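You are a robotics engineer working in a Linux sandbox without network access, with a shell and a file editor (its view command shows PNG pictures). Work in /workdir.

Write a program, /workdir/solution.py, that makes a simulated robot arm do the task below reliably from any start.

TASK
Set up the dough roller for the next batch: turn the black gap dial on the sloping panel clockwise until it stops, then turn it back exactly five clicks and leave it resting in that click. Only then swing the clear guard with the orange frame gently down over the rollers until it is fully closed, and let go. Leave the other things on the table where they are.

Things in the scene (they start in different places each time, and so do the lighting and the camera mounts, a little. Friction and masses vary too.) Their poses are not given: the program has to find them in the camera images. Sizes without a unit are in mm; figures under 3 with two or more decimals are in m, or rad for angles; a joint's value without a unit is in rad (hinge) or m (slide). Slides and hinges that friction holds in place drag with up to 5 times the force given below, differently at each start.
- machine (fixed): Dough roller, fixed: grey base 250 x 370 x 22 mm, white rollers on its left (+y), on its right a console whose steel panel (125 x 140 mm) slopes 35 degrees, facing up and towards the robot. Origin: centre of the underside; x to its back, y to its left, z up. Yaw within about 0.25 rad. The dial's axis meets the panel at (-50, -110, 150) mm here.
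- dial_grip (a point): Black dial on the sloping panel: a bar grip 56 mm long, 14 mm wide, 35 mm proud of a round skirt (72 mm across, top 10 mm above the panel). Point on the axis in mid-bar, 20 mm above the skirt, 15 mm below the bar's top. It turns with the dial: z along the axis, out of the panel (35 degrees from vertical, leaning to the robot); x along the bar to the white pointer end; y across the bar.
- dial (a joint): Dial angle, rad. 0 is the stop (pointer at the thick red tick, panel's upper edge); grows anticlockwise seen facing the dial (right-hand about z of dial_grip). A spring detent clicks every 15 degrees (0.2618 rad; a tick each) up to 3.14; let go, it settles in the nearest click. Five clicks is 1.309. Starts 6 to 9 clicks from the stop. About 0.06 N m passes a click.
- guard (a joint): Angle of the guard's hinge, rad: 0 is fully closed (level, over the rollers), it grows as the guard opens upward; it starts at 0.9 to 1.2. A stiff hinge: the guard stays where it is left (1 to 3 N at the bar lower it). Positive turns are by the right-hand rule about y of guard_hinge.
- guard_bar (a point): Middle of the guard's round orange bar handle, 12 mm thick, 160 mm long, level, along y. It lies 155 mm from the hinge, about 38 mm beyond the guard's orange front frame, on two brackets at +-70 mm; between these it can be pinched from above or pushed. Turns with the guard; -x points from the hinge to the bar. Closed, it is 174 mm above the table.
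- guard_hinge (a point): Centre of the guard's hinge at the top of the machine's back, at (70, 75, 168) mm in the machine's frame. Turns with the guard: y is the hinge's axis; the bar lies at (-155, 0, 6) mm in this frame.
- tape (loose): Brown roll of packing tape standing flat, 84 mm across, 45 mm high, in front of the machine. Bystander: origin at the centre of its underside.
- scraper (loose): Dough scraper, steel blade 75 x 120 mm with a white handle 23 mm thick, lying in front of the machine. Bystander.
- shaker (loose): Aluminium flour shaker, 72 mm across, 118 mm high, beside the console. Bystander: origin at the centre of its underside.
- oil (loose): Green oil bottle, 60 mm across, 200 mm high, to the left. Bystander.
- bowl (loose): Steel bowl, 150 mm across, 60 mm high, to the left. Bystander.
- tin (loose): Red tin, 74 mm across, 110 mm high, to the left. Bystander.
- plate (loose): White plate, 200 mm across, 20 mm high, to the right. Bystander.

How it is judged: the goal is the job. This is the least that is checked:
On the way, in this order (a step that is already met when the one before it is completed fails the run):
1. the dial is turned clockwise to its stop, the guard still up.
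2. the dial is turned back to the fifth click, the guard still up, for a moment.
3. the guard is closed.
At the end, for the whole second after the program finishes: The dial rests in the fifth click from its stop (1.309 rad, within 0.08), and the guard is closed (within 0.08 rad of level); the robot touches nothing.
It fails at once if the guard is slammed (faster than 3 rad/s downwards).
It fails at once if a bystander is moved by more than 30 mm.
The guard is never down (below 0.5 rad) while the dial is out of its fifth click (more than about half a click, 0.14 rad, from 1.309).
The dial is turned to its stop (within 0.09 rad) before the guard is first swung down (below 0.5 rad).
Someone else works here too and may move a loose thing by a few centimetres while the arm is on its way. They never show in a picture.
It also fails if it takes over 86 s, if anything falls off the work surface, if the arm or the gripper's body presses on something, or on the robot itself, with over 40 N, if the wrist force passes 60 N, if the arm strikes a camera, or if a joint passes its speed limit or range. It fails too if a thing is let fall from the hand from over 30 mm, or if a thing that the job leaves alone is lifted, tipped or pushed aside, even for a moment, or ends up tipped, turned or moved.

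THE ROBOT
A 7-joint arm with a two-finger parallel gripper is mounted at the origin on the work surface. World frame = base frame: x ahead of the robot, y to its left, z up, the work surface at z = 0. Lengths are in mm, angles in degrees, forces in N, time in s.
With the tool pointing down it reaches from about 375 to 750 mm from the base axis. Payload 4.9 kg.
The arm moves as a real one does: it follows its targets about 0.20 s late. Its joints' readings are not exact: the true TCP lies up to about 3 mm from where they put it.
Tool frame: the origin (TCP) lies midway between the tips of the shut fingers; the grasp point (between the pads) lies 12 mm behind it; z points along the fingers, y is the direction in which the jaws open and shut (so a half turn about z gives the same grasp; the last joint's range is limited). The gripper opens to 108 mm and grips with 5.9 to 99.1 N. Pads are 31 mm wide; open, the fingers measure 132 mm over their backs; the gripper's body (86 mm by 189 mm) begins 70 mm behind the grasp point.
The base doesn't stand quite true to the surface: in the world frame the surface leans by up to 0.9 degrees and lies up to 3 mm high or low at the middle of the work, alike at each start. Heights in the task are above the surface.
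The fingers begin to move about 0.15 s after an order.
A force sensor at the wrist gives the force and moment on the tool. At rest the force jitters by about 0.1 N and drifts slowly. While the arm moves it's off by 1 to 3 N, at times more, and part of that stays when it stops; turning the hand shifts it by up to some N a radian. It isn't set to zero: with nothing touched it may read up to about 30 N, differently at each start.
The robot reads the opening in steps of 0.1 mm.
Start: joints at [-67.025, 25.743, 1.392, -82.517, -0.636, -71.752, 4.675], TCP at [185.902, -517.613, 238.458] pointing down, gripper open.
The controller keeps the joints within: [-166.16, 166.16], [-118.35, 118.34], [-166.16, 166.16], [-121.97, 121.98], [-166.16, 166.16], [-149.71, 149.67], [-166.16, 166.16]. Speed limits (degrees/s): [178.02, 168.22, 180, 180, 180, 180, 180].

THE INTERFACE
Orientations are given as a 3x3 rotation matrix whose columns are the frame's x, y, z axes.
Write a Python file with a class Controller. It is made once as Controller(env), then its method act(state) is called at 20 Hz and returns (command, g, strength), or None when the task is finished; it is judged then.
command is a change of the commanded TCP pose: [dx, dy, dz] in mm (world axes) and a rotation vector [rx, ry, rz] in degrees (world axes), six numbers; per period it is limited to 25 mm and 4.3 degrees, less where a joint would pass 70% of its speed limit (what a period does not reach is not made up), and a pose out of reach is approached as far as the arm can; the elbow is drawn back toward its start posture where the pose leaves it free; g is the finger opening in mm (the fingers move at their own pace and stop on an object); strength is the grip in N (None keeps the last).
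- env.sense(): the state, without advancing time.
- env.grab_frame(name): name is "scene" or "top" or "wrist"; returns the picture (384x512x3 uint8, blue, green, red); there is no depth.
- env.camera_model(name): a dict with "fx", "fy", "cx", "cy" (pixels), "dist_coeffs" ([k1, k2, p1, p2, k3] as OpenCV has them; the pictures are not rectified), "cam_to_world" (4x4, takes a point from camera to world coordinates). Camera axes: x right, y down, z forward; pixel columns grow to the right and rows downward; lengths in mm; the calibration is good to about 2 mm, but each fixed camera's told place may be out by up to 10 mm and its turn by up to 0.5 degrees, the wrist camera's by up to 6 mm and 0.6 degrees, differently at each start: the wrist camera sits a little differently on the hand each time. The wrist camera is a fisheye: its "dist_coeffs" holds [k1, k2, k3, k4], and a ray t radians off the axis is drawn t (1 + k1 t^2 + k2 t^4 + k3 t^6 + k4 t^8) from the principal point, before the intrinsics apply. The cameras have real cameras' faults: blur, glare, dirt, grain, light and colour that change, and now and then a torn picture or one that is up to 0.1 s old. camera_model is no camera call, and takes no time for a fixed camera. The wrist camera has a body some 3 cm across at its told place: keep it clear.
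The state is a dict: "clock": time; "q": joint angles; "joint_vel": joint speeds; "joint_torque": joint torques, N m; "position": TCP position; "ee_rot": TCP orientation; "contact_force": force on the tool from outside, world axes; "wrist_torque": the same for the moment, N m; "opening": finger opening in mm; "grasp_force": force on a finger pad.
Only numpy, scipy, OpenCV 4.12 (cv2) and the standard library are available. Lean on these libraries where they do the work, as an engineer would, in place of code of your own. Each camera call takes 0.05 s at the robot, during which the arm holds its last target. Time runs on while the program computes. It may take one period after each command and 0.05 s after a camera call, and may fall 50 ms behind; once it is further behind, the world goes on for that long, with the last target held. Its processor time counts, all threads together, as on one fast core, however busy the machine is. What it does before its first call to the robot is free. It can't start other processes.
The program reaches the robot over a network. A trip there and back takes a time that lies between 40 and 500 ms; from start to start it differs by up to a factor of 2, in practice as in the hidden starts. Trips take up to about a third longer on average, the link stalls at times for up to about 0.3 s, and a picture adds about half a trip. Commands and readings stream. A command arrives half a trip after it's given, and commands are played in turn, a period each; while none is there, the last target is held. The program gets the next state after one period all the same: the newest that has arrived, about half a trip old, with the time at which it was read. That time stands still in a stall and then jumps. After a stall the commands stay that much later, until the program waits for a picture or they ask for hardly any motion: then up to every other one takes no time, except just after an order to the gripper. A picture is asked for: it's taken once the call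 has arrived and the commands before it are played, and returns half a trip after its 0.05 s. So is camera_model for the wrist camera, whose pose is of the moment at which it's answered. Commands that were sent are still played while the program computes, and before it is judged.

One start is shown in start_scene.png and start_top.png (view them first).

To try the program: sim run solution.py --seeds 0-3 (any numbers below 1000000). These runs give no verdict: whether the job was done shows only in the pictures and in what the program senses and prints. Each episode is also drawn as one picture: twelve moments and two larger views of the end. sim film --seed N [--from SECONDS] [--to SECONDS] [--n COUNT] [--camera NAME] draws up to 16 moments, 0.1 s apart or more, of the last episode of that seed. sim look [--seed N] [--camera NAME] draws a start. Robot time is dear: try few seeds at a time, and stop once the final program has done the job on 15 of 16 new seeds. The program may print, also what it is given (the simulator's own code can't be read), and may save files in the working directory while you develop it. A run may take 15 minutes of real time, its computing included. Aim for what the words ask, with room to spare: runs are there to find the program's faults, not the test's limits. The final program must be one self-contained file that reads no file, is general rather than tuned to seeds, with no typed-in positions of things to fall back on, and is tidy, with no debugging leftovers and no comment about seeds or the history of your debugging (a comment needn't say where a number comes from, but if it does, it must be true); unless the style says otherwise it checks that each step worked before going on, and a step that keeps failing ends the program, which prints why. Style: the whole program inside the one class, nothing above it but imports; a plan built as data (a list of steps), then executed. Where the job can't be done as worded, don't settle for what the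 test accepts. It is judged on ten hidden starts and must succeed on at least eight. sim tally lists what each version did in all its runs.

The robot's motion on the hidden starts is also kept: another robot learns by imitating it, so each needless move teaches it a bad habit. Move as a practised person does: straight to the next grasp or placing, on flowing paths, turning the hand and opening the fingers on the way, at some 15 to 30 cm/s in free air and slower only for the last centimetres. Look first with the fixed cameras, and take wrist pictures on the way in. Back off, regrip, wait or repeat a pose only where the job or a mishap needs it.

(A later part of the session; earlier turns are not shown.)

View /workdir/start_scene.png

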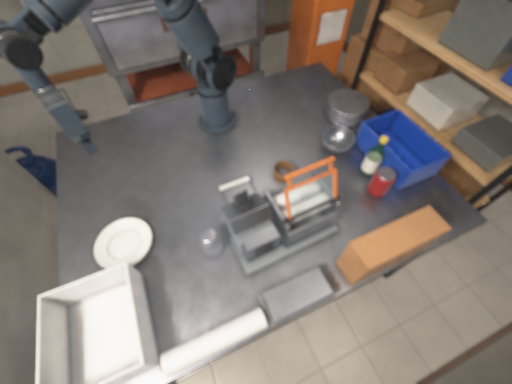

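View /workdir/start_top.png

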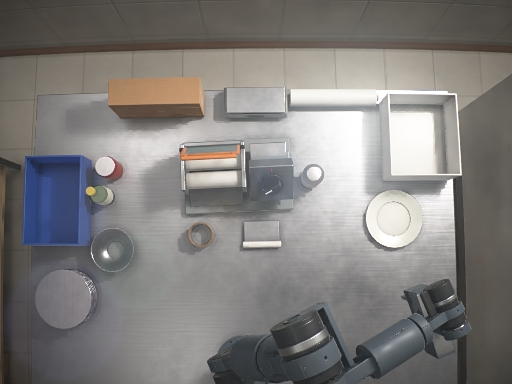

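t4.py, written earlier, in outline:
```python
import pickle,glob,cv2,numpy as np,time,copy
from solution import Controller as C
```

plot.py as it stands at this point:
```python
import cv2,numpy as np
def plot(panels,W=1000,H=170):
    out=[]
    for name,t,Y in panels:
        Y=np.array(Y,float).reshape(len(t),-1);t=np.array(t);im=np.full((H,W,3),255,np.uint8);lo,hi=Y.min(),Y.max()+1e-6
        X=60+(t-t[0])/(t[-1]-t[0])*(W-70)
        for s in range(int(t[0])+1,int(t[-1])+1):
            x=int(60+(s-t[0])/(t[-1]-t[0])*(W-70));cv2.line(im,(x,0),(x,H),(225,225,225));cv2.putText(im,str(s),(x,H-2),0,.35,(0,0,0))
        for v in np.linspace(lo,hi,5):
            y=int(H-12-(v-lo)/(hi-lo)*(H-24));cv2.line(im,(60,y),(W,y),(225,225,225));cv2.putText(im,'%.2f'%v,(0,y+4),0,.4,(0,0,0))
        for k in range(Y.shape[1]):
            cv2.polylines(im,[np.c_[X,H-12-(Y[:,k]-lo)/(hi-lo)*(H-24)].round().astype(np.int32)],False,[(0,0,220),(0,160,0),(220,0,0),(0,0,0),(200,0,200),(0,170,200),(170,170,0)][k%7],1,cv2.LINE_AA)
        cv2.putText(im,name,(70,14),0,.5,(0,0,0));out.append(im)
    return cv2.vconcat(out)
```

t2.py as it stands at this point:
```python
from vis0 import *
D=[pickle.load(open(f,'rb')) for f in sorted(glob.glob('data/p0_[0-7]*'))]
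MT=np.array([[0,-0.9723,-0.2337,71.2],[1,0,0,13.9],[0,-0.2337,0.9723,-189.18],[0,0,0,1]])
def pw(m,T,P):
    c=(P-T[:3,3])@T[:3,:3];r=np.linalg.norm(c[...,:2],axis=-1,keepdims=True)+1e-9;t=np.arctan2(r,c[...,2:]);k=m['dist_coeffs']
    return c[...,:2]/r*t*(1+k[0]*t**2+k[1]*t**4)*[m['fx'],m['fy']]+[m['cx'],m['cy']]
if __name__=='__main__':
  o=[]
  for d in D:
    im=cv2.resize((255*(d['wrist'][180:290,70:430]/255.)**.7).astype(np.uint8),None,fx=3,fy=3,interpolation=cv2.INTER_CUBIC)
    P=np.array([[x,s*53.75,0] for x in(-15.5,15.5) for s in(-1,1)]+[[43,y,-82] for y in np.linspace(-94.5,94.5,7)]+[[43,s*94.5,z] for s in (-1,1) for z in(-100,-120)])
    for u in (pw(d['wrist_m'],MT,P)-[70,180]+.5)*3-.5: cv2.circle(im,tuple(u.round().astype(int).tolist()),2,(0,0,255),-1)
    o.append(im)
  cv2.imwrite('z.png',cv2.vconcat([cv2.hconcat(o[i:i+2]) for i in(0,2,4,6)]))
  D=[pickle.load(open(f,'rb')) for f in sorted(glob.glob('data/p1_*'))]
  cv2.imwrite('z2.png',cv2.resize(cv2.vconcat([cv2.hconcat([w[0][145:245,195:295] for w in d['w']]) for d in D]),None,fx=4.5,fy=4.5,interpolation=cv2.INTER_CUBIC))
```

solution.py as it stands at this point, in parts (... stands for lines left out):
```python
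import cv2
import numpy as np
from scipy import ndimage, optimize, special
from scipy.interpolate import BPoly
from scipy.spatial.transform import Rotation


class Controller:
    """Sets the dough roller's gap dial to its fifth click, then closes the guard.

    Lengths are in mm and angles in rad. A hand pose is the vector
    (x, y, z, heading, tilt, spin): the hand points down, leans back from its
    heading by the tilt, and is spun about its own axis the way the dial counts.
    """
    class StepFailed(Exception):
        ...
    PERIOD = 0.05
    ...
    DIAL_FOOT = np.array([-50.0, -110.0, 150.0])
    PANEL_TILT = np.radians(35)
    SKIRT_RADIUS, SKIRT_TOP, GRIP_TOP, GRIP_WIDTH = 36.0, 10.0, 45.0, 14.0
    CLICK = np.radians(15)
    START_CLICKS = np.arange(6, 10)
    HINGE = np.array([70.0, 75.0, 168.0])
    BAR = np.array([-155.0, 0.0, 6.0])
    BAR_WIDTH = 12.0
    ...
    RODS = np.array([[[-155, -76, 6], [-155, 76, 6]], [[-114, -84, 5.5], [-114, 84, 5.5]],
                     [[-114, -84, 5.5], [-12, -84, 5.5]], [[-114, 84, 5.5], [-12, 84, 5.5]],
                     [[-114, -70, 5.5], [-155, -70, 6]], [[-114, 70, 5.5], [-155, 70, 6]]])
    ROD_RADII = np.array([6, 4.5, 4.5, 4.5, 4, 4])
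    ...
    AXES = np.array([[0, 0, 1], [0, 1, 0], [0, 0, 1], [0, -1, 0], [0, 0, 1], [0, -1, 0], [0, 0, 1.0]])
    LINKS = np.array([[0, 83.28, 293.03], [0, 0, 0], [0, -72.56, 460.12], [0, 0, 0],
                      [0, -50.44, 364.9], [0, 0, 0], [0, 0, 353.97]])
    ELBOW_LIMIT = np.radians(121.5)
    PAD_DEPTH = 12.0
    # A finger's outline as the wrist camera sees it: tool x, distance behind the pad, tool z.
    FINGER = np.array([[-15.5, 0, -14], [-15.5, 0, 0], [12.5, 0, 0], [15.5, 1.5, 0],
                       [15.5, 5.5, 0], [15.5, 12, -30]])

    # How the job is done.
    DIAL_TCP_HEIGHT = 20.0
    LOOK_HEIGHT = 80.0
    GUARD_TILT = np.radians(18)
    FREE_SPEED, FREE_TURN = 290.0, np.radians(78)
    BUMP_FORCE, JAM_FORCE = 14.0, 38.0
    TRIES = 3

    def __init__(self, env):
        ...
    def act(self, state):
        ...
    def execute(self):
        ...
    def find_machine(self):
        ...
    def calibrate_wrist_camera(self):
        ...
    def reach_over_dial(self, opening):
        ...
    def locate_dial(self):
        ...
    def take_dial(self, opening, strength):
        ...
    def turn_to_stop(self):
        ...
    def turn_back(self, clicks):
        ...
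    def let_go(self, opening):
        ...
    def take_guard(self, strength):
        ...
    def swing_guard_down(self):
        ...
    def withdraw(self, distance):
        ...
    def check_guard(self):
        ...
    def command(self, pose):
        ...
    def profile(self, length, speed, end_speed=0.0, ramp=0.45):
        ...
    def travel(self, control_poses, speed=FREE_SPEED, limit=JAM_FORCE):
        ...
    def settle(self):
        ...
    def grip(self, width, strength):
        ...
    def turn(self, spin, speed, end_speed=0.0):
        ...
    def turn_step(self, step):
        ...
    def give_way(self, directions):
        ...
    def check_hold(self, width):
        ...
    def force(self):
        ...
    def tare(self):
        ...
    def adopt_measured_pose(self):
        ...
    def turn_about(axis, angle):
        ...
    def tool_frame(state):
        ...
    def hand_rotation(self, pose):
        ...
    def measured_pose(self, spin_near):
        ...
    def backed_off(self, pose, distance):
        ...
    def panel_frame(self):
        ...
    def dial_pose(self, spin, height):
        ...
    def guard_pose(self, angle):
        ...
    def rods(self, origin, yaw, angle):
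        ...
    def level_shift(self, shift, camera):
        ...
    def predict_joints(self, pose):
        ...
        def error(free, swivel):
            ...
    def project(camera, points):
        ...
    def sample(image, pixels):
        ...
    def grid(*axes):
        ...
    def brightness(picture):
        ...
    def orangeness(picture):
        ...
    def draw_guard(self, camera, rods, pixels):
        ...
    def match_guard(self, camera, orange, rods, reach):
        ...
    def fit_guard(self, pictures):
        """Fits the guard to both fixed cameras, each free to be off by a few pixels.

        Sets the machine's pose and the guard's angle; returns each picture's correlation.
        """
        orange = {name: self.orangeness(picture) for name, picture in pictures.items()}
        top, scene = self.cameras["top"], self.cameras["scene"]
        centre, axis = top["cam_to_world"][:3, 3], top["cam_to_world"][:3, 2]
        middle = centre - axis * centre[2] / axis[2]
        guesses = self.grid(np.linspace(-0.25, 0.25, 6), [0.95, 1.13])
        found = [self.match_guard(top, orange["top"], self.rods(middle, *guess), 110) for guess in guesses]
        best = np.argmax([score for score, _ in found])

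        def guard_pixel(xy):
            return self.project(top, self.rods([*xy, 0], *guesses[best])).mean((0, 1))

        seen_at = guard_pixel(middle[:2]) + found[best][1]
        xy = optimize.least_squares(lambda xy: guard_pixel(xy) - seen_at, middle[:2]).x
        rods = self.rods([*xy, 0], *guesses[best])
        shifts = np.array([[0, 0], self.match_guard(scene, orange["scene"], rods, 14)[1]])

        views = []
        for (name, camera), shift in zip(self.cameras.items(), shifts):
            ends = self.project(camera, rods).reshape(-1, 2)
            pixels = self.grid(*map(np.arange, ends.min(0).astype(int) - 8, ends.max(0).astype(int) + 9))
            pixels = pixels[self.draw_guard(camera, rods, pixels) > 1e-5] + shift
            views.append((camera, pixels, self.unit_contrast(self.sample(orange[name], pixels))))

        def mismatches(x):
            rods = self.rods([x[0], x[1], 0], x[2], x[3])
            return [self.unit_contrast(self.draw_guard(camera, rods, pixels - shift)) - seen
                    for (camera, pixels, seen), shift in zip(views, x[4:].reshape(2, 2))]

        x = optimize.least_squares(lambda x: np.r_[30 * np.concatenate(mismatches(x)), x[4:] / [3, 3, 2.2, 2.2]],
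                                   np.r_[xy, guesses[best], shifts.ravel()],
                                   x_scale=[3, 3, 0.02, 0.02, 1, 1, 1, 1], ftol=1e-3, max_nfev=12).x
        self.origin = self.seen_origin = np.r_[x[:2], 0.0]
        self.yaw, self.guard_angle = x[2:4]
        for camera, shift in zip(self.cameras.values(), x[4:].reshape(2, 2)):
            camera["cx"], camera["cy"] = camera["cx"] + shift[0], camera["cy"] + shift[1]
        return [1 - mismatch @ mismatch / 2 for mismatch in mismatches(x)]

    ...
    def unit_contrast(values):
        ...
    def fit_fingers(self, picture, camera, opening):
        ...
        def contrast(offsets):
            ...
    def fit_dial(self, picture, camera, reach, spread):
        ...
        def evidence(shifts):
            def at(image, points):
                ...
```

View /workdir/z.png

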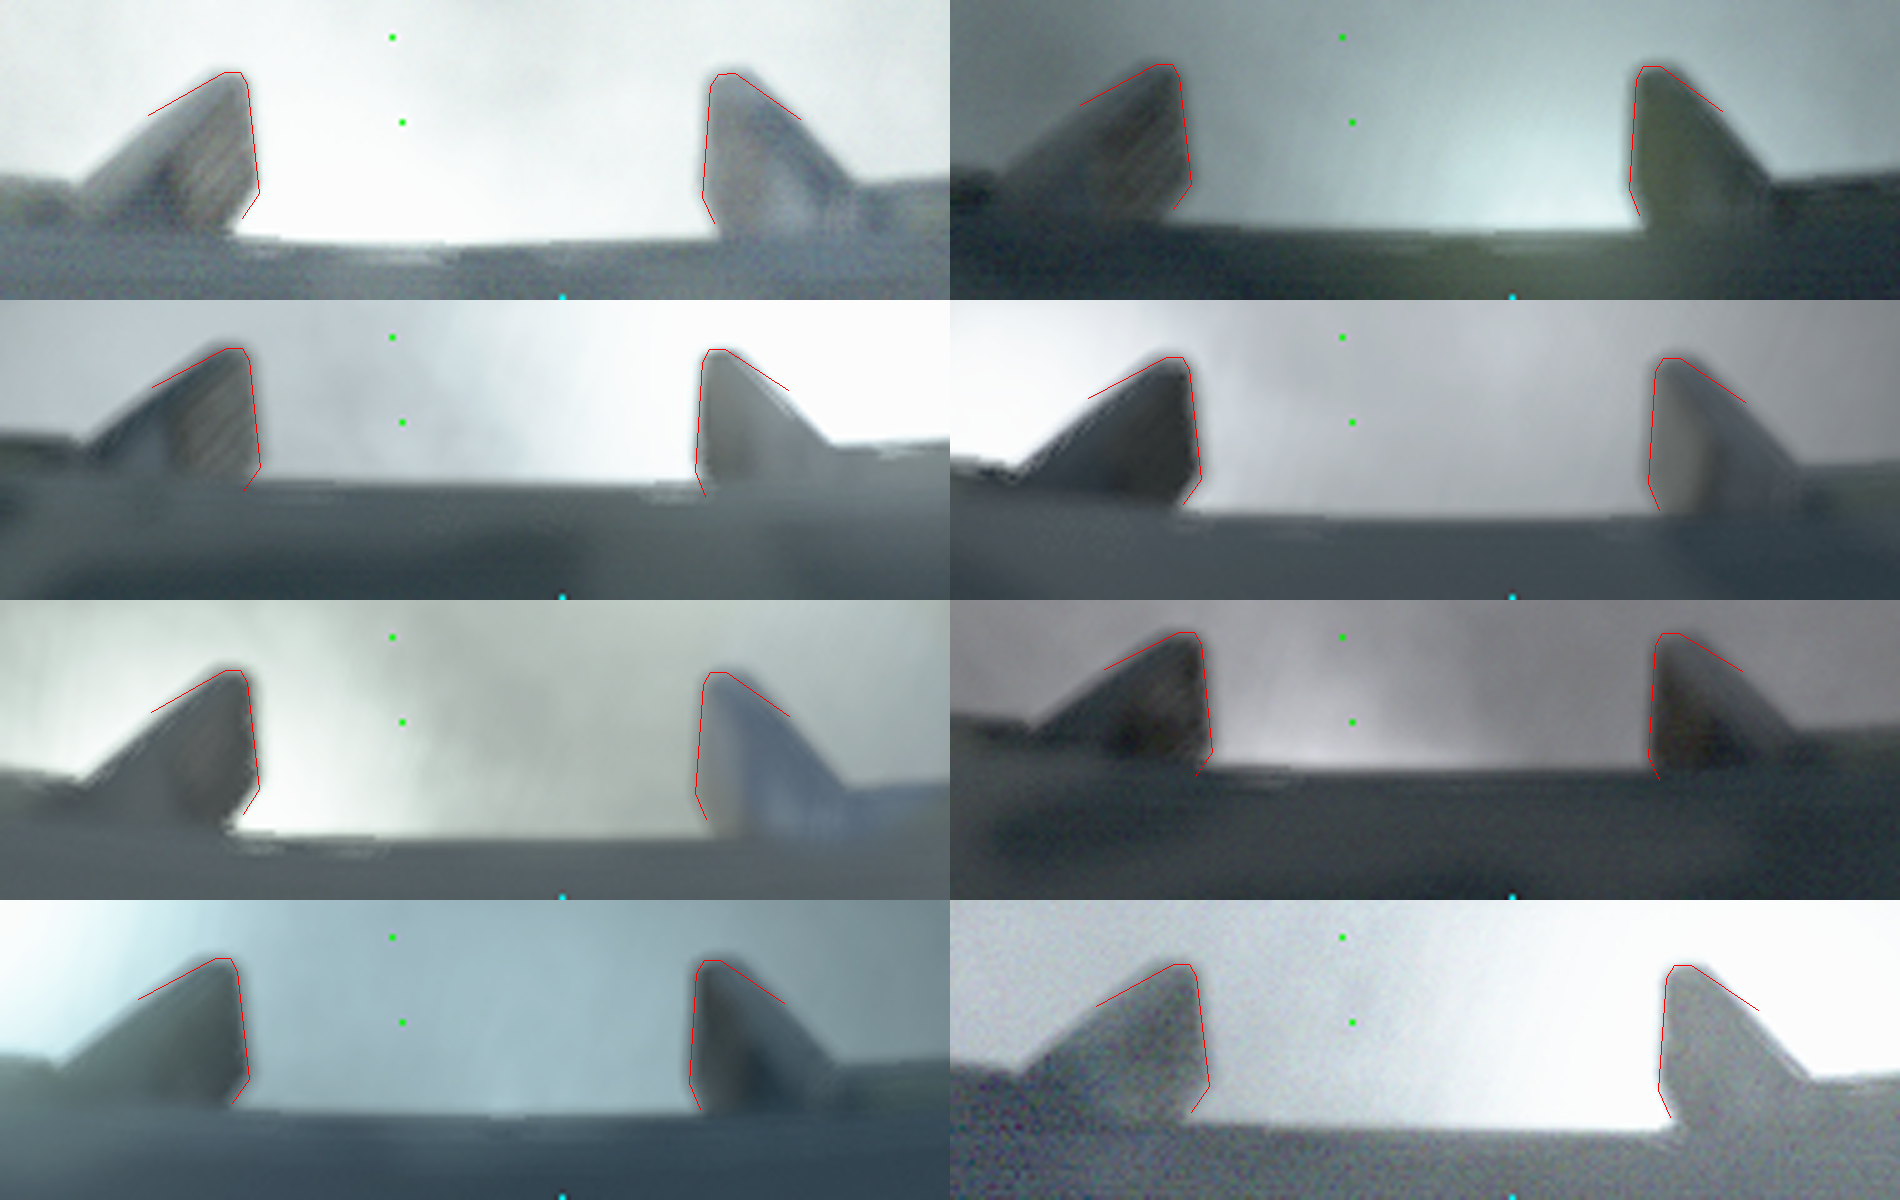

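```bash
cd /workdir; python3 - <<'E'
s=open('solution.py').read()
s=s.replace('''        for camera, shift in zip(self.cameras.values(), x[4:].reshape(2, 2)):
            camera["cx"], camera["cy"] = camera["cx"] + shift[0], camera["cy"] + shift[1]
        return [1 - mismatch @ mismatch / 2 for mismatch in mismatches(x)]
''','''        match = [1 - mismatch @ mismatch / 2 for mismatch in mismatches(x)]
        for camera, shift in zip(self.cameras.values(), x[4:].reshape(2, 2)):
            camera["cx"], camera["cy"] = camera["cx"] + shift[0], camera["cy"] + shift[1]
        return match
''')
open('solution.py','w').write(s)
E
cat > t5.py <<'E'
from t4 import *
from scipy import optimize
P0=[pickle.load(open(f,'rb')) for f in sorted(glob.glob('data/p0_[0-7]*'))]
c=C.__new__(C)
# mean silhouette, back-projected on the tip plane after alignment
acc=0
for d in P0:
    cam=dict(d['wrist_m'],cam_to_world=MT.copy());off,m=c.fit_fingers(d['wrist'],cam,107.5)
    o=off.copy();ray=np.array([0,0,0])-MT[:3,3];o-=ray/ray[2]*5.1
    g=np.mgrid[25:-25:-.1,45:90:.1];G=d['wrist'].mean(2)
    for s in(-1,1):
        P=np.dstack([g[0],s*g[1],0*g[0]]);a=c.sample(G,c.project(cam,P-o));lo,hi=np.percentile(a,[25,80]);acc=acc+((a-lo)/(hi-lo)).clip(0,1)/16*np.array([s<0,s>0])[:,None,None]*2
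im=cv2.cvtColor((np.hstack(acc)*255).astype(np.uint8),8);cs=cv2.findContours((np.hstack(acc)<.5).astype(np.uint8),0,1)[0];cv2.drawContours(im,cs,-1,(0,0,255))
for k in range(0,900,50): cv2.line(im,(k,0),(k,500),(0,180,0));cv2.putText(im,str(45+k%450//10),(k,12),0,.4,(255,0,0))
for k in range(0,500,50): cv2.line(im,(0,k),(900,k),(0,180,0));cv2.putText(im,str(25-k//10),(0,k),0,.4,(255,0,0))
cv2.imwrite('z.png',cv2.resize(im,None,fx=1.6,fy=1.6))
E
python3 t5.py
```

View /workdir/z.png

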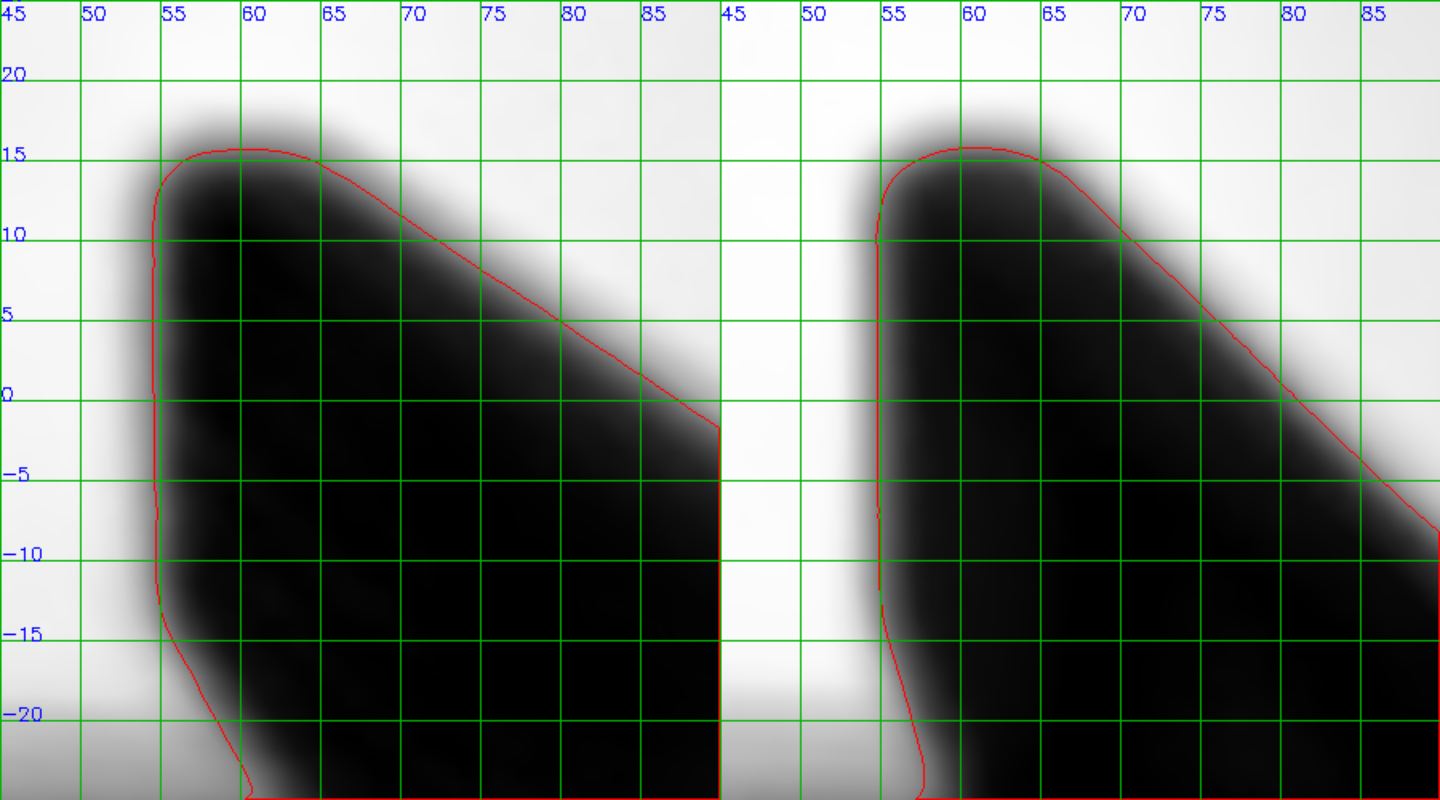

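```bash
cd /workdir; python3 - <<'E'
s=open('solution.py').read()
a=s.index("    FINGER = ");b=s.index("\n\n    # How the job")
s=s[:a]+'''    FINGER = np.array([[-14.5, 1, -10], [-14.5, 1, 0], [12, 1, 0], [14.5, 3, 0],
                       [14.5, 9, 0], [14.5, 11, -4], [14.5, 11, -35]])'''+s[b:]
open('solution.py','w').write(s)
E
OMP_NUM_THREADS=1 python3 t4.py | cut -c1-90
cat > mkdev.py <<'E'
s=open('solution.py').read().replace('class Controller:','class Base:')
s+='''

import pickle, copy
class Spy:
    def __init__(s,env): s.e=env; s.pics=[]; s.models=[]
    def sense(s): return s.e.sense()
    def camera_model(s,n):
        m=s.e.camera_model(n); s.models.append((n,copy.deepcopy(m))); return m
    def grab_frame(s,n):
        p=s.e.grab_frame(n); s.pics.append((n,p,s.e.sense())); return p
class Controller(Base):
    def __init__(s,env):
        super().__init__(Spy(env)); s.log=[]; s.marks=[]; s.notes=[]
        def wrap(name,f):
            def g(**k):
                s.marks.append((name,len(s.log),s.state['clock'])); return f(**k)
            return g
        s.plan=[(n,wrap(n,f),a) for n,f,a in s.plan]
    def fit_dial(s,*a,**k):
        r=super().fit_dial(*a,**k); print('dial',r[0].round(1),round(r[1]/s.CLICK),round(r[2],2)); return r
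    def fit_fingers(s,*a,**k):
        r=super().fit_fingers(*a,**k); print('fingers',r[0].round(1),round(r[1],2)); return r
    def fit_guard(s,*a,**k):
        r=super().fit_guard(*a,**k); print('guard',s.origin.round(),round(s.yaw,3),round(s.guard_angle,3),np.round(r,2)); return r
    def act(s,st):
        r=super().act(st); s.log.append((st,s.pose.copy(),s.force_zero.copy()))
        if r is None:
            s.env.grab_frame('top'); s.env.grab_frame('wrist')
            d={k:v for k,v in s.__dict__.items() if k not in('env','plan','commands')}; d['pics']=s.env.pics; d['models']=s.env.models
            Q=np.array([l[0]['q'] for l in s.log])
            name='data/r_%d_%d.pkl'%(s.env.models[0][1]['cam_to_world'][0,3]*100,s.env.models[0][1]['cam_to_world'][2,3]*10)
            print('half',round(getattr(s,'half_turn',0),1),'q7',Q[:,6].min().round(),Q[:,6].max().round(),'q4',Q[:,3].min().round(1),'q3',Q[:,2].min().round(),name)
            pickle.dump(d,open(name,'wb'))
        return r
'''
open('dev.py','w').write(s)
E
cat > show.py <<'E'
import sys,pickle,glob,os,cv2,numpy as np
from plot import plot
from solution import Controller as C
fs=sorted(glob.glob('data/r_*'),key=os.path.getmtime)[-int(sys.argv[1]):] if sys.argv[1].isdigit() else sys.argv[1:]
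o=[]
for f in fs:
    d=pickle.load(open(f,'rb'));L=d['log'];c=C.__new__(C);c.__dict__.update(d)
    print(f,[(m[0][:14],round(m[2],1)) for m in d['marks']])
    t=np.array([l[0]['clock'] for l in L]);R=np.array([l[0]['ee_rot'] for l in L]);F=np.array([l[0]['contact_force']-l[2] for l in L])
    sp=[]
    for l in L: c.state=l[0];sp.append(c.measured_pose(l[1][5])[5])
    sp=np.degrees(np.array(sp)-d['half_turn']);M=-np.array([l[0]['wrist_torque']@l[0]['ee_rot'][:,2] for l in L]);P=np.array([l[0]['position'] for l in L]);PC=np.array([l[1][:3] for l in L])
    foot,ax=c.panel_frame();mk=[m[1] for m in d['marks']]+[len(L)]*9;a,b=mk[5],mk[7]+3
    pan=[('F tool '+f,t,np.einsum('nij,ni->nj',R,F)),('Mz',t[a:b],M[a:b]),('spin',t[a:b],np.c_[sp,np.degrees([l[1][5]-d['half_turn'] for l in L])][a:b].clip(-20,200)),
      ('panel offs (rg meas, cmd)',t[a-10:b],np.c_[((P-foot)@ax)[:,:2],((PC-foot)@ax)[:,:2]][a-10:b]),('open,grasp',t,np.array([[l[0]['opening'],l[0]['grasp_force']] for l in L]).clip(0,40)),('q',t,[l[0]['q'] for l in L]),('speed',t[1:],(np.linalg.norm(np.diff(P,axis=0),axis=1)/np.maximum(np.diff(t),.04)))]
    im=plot(pan,H=160);z=np.full((260,1000,3),255,np.uint8);m=M[a:b]-np.median(M[a:b])
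    for k in range(0,150,15): cv2.line(z,(int(80+k*6.5),0),(int(80+k*6.5),260),(200,200,200))
    cv2.polylines(z,[np.c_[80+sp[a:b]*6.5,170-m*400].round().astype(np.int32)],False,(200,0,0),1,cv2.LINE_AA);o.append(cv2.vconcat([im,z]))
cv2.imwrite('z.png',cv2.hconcat(o))
E
python3 mkdev.py; sim run dev.py --seeds 0-1; python3 show.py 2
```

View /workdir/z.png

```text
[660.02  67.21] -0.234 1.148 [0.97 0.58] [ 4.4 -4. ] 9 0.98 [  31.   26.  -28. -119.  -12.
[643.93  16.38] 0.066 0.918 [0.96 0.87] [-1.6 -0.4] 9 0.96 [ -15.   19.    5. -115.   29. 
[665.31  20.94] -0.224 0.943 [0.95 0.94] [-2.  -0.4] 8 0.98 [  17.   23.  -19. -119.   -8.
[621.68 -27.69] 0.041 0.952 [0.94 0.86] [ 0.  -2.4] 9 0.94 [ -22.   18.    5. -116.   37. 
[649.61  62.23] 0.194 1.053 [0.97 0.91] [ 0.8 -2.4] 8 0.91 [ -13.   21.    5. -111.   33. 
[632.4   58.34] 0.181 0.906 [0.96 0.86] [-1.2 -0.4] 6 0.94 [ -14.   19.    5. -114.   35. 
[650.26 -39.11] 0.218 1.097 [0.93 0.92] [ 2.8 -1.6] 8 0.91 [ -26.   24.    5. -104.   40. 
[643.5   -8.94] -0.062 1.036 [0.92 0.92] [ 1.2 -1.2] 9 0.98 [ -14.   17.    5. -120.   13.
[664.67  76.05] -0.063 1.105 [0.97 0.93] [ 2.  -2.4] 7 0.96 [  12.   22.  -11. -117.    2.
[618.54  45.59] 0.240 0.954 [0.95 0.89] [-0.4 -0.8] 7 0.89 [ -18.   19.    5. -113.   41. 
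[615.53 -26.73] -0.154 1.156 [0.98 0.94] [ 4.  -1.6] 7 0.94 [  -1.   17.  -11. -120.   28.
[647.17 -49.99] -0.239 1.017 [0.97 0.91] [ 1.2 -0.4] 9 0.87 [   1.   20.  -11. -119.    9.
[669.03 -20.33] -0.189 0.960 [0.95 0.78] [ 0.4 -2.4] 8 0.96 [  -4.   20.   -3. -121.  -20.
[629.63  -1.24] 0.012 1.125 [0.98 0.93] [ 2.4 -2.8] 8 0.96 [ -16.   17.    5. -118.   28. 
[638.38  76.42] 0.138 0.906 [0.95 0.91] [-2.8 -0.4] 7 0.98 [  -9.   18.    5. -116.   27. 
[664.75 -14.65] -0.094 1.161 [0.97 0.8 ] [ 2.8 -2.8] 6 0.98 [ -13.   19.    5. -119.    1.
[653.18 -26.91] 0.007 1.039 [0.96 0.78] [-0.4 -2. ] 8 0.94 [ -19.   20.    5. -113.   28. 
[672.12 -18.47] 0.090 0.903 [0.95 0.93] [-2.   0.4] 6 1.00 [ -20.   23.    5. -108.   32. 
[666.08   7.05] -0.114 1.144 [0.98 0.92] [ 3.2 -0.4] 9 0.91 [  -2.   20.   -3. -118.    0.
[609.12  15.09] -0.238 1.027 [0.97 0.94] [ 1.2 -1.2] 9 0.96 [  29.   23.  -36. -119.   38.
[664.8  -26.36] -0.072 0.900 [0.93 0.81] [-4.8 -1.6] 6 1.00 [ -15.   19.    5. -116.   13.
[633.42 -22.11] 0.103 1.118 [0.92 0.93] [ 0.4 -0.4] 8 0.96 [ -23.   20.    5. -112.   38. 
[652.63 -40.  ] 0.164 0.930 [0.96 0.94] [-2.   1.2] 6 0.96 [ -25.   23.    5. -106.   38. 
[632.22  -8.16] -0.073 1.214 [0.98 0.92] [ 3.6 -2.4] 8 0.94 [  -7.   18.   -3. -118.   25.
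[634.89  32.13] -0.248 0.961 [0.96 0.91] [-2.4 -1.2] 8 0.87 [  32.   26.  -36. -116.   31.
[637.62  24.19] 0.230 0.940 [0.95 0.88] [-2.8  0. ] 6 0.94 [ -20.   21.    5. -110.   39. 
[665.64  36.37] 0.118 0.933 [0.94 0.93] [-2.8 -0.8] 7 0.91 [ -13.   21.    5. -111.   28. 
[631.57  45.47] 0.041 1.017 [0.64 0.91] [-0.8 -0.4] 8 0.96 [ -10.   16.    5. -120.   19. 
[ 3.4 -1.5  4.1] 1.0 0.04470562934875488
[2.6 4.1 0.8] 1.0 0.03786420822143555
[-0.4  0.  -3.3] 1.0 0.044916391372680664
[0.  0.  4.5] 1.0 0.048338890075683594
[ 4.5 -0.8  0. ] 1.0 0.04317808151245117
[-4.5 -1.1 -2.6] 1.0 0.04238605499267578
[0.4 1.5 2.6] 1.0 0.04590177536010742
[ 0.8 -1.9  5.9] 1.0 0.05799531936645508
[621.68 -27.69   0.  ] [0.  0.  4.5]
    [-0.4  4.8] 9 0.91 [-0.4  3.2] 9 0.91 0.03363323211669922
    [-4.4  4.4] 9 0.91 [-3.2  4. ] 9 0.91 0.027628660202026367
    [-2.   0.8] 9 0.96 [-2.  2.] 9 0.98 0.030124902725219727
    [-1.6  0.4] 9 0.91 [-1.6  2. ] 9 0.91 0.029917478561401367
[643.93  16.38   0.  ] [2.6 4.1 0.8]
    [ 4.4 -6. ] 9 0.91 [  2.  -10.4] 9 0.91 0.025577545166015625
    [-2. -6.] 9 0.89 [  0.8 -10.4] 9 0.89 0.023374080657958984
    [ -2.4 -14.8] 9 0.91 [  0.8 -10.8] 9 0.91 0.021077871322631836
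    [ -1.6 -15.2] 9 0.83 [  1.2 -11.2] 9 0.83 0.024715662002563477
[649.61  62.23   0.  ] [ 4.5 -0.8  0. ]
    [-2.4  3.6] 8 0.94 [0.4 0. ] 8 0.94 0.025079965591430664
    [-4.4  0. ] 8 0.91 [0.4 0.8] 8 0.91 0.027367591857910156
    [ 2.4 -2.8] 8 0.98 [0.4 0.8] 8 0.98 0.032810211181640625
    [ 2.8 -3.2] 8 0.85 [0.8 0.8] 8 0.85 0.03702807426452637
[660.02  67.21   0.  ] [ 3.4 -1.5  4.1]
    [-3.2  3.2] 9 0.85 [ 2.  -0.4] 9 0.66 0.03752326965332031
    [-4.4  0.8] 9 0.96 [0.4 2. ] 9 0.96 0.03676414489746094
    [ 1.2 -1.6] 9 0.96 [-2.   2.8] 9 0.96 0.03780317306518555
    [ 2.  -1.2] 9 0.89 [-0.8  2.8] 9 0.89 0.03617048263549805
seed 0: ran (7.97 s, 0.21 s of it while the program computed)
  peaks (forces smoothed over 0.04 s; joint_speed as a share of its limit): {'wrist_N': 0.73, 'joint_speed': 0.59}
  printed:
    guard [660.  67.   0.] -0.234 1.148 [0.97 0.58]
    dial [ 4.4 -4. ] 9 0.98
    fingers [ 3.4 -1.5  4.1] 1.0
    Stopped, could not locate the dial: the arm does not come to rest
    half 0.0 q7 -95.0 5.0 q4 -121.7 q3 -32.0 data/r_39743_18486.pkl
seed 1: ran (22.88 s, 0.17 s of it while the program computed)
  peaks (forces smoothed over 0.04 s; joint_speed as a share of its limit): {'wrist_N': 46.37, 'joint_speed': 0.31}
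  printed:
    guard [644.  16.   0.] 0.066 0.918 [0.96 0.87]
    dial [-1.6 -0.4] 9 0.96
    fingers [2.6 4.1 1.2] 1.0
    dial [  1.6 -10.4] 9 0.94
    Done: the dial rests in its fifth click and the guard is closed.
    half -3.1 q7 4.0 122.0 q4 -118.3 q3 -20.0 data/r_39176_18271.pkl
seed 0 drawn, picture: /workdir/pics/film_34_0.png
seed 1 drawn, picture: /workdir/pics/film_34_1.png
2 run
data/r_39743_18486.pkl [('find the machi', 0.0), ('calibrate the ', 0.0), ('reach over the', 0.0), ('locate the dia', 4.2)]
Traceback (most recent call last):
  File "/workdir/show.py", line 16, in <module>
    im=plot(pan,H=160);z=np.full((260,1000,3),255,np.uint8);m=M[a:b]-np.median(M[a:b])
  File "/workdir/plot.py", line 5, in plot
    Y=np.array(Y,float).reshape(len(t),-1);t=np.array(t);im=np.full((H,W,3),255,np.uint8);lo,hi=Y.min(),Y.max()+1e-6
ValueError: cannot reshape array of size 0 into shape (0,newaxis)
```

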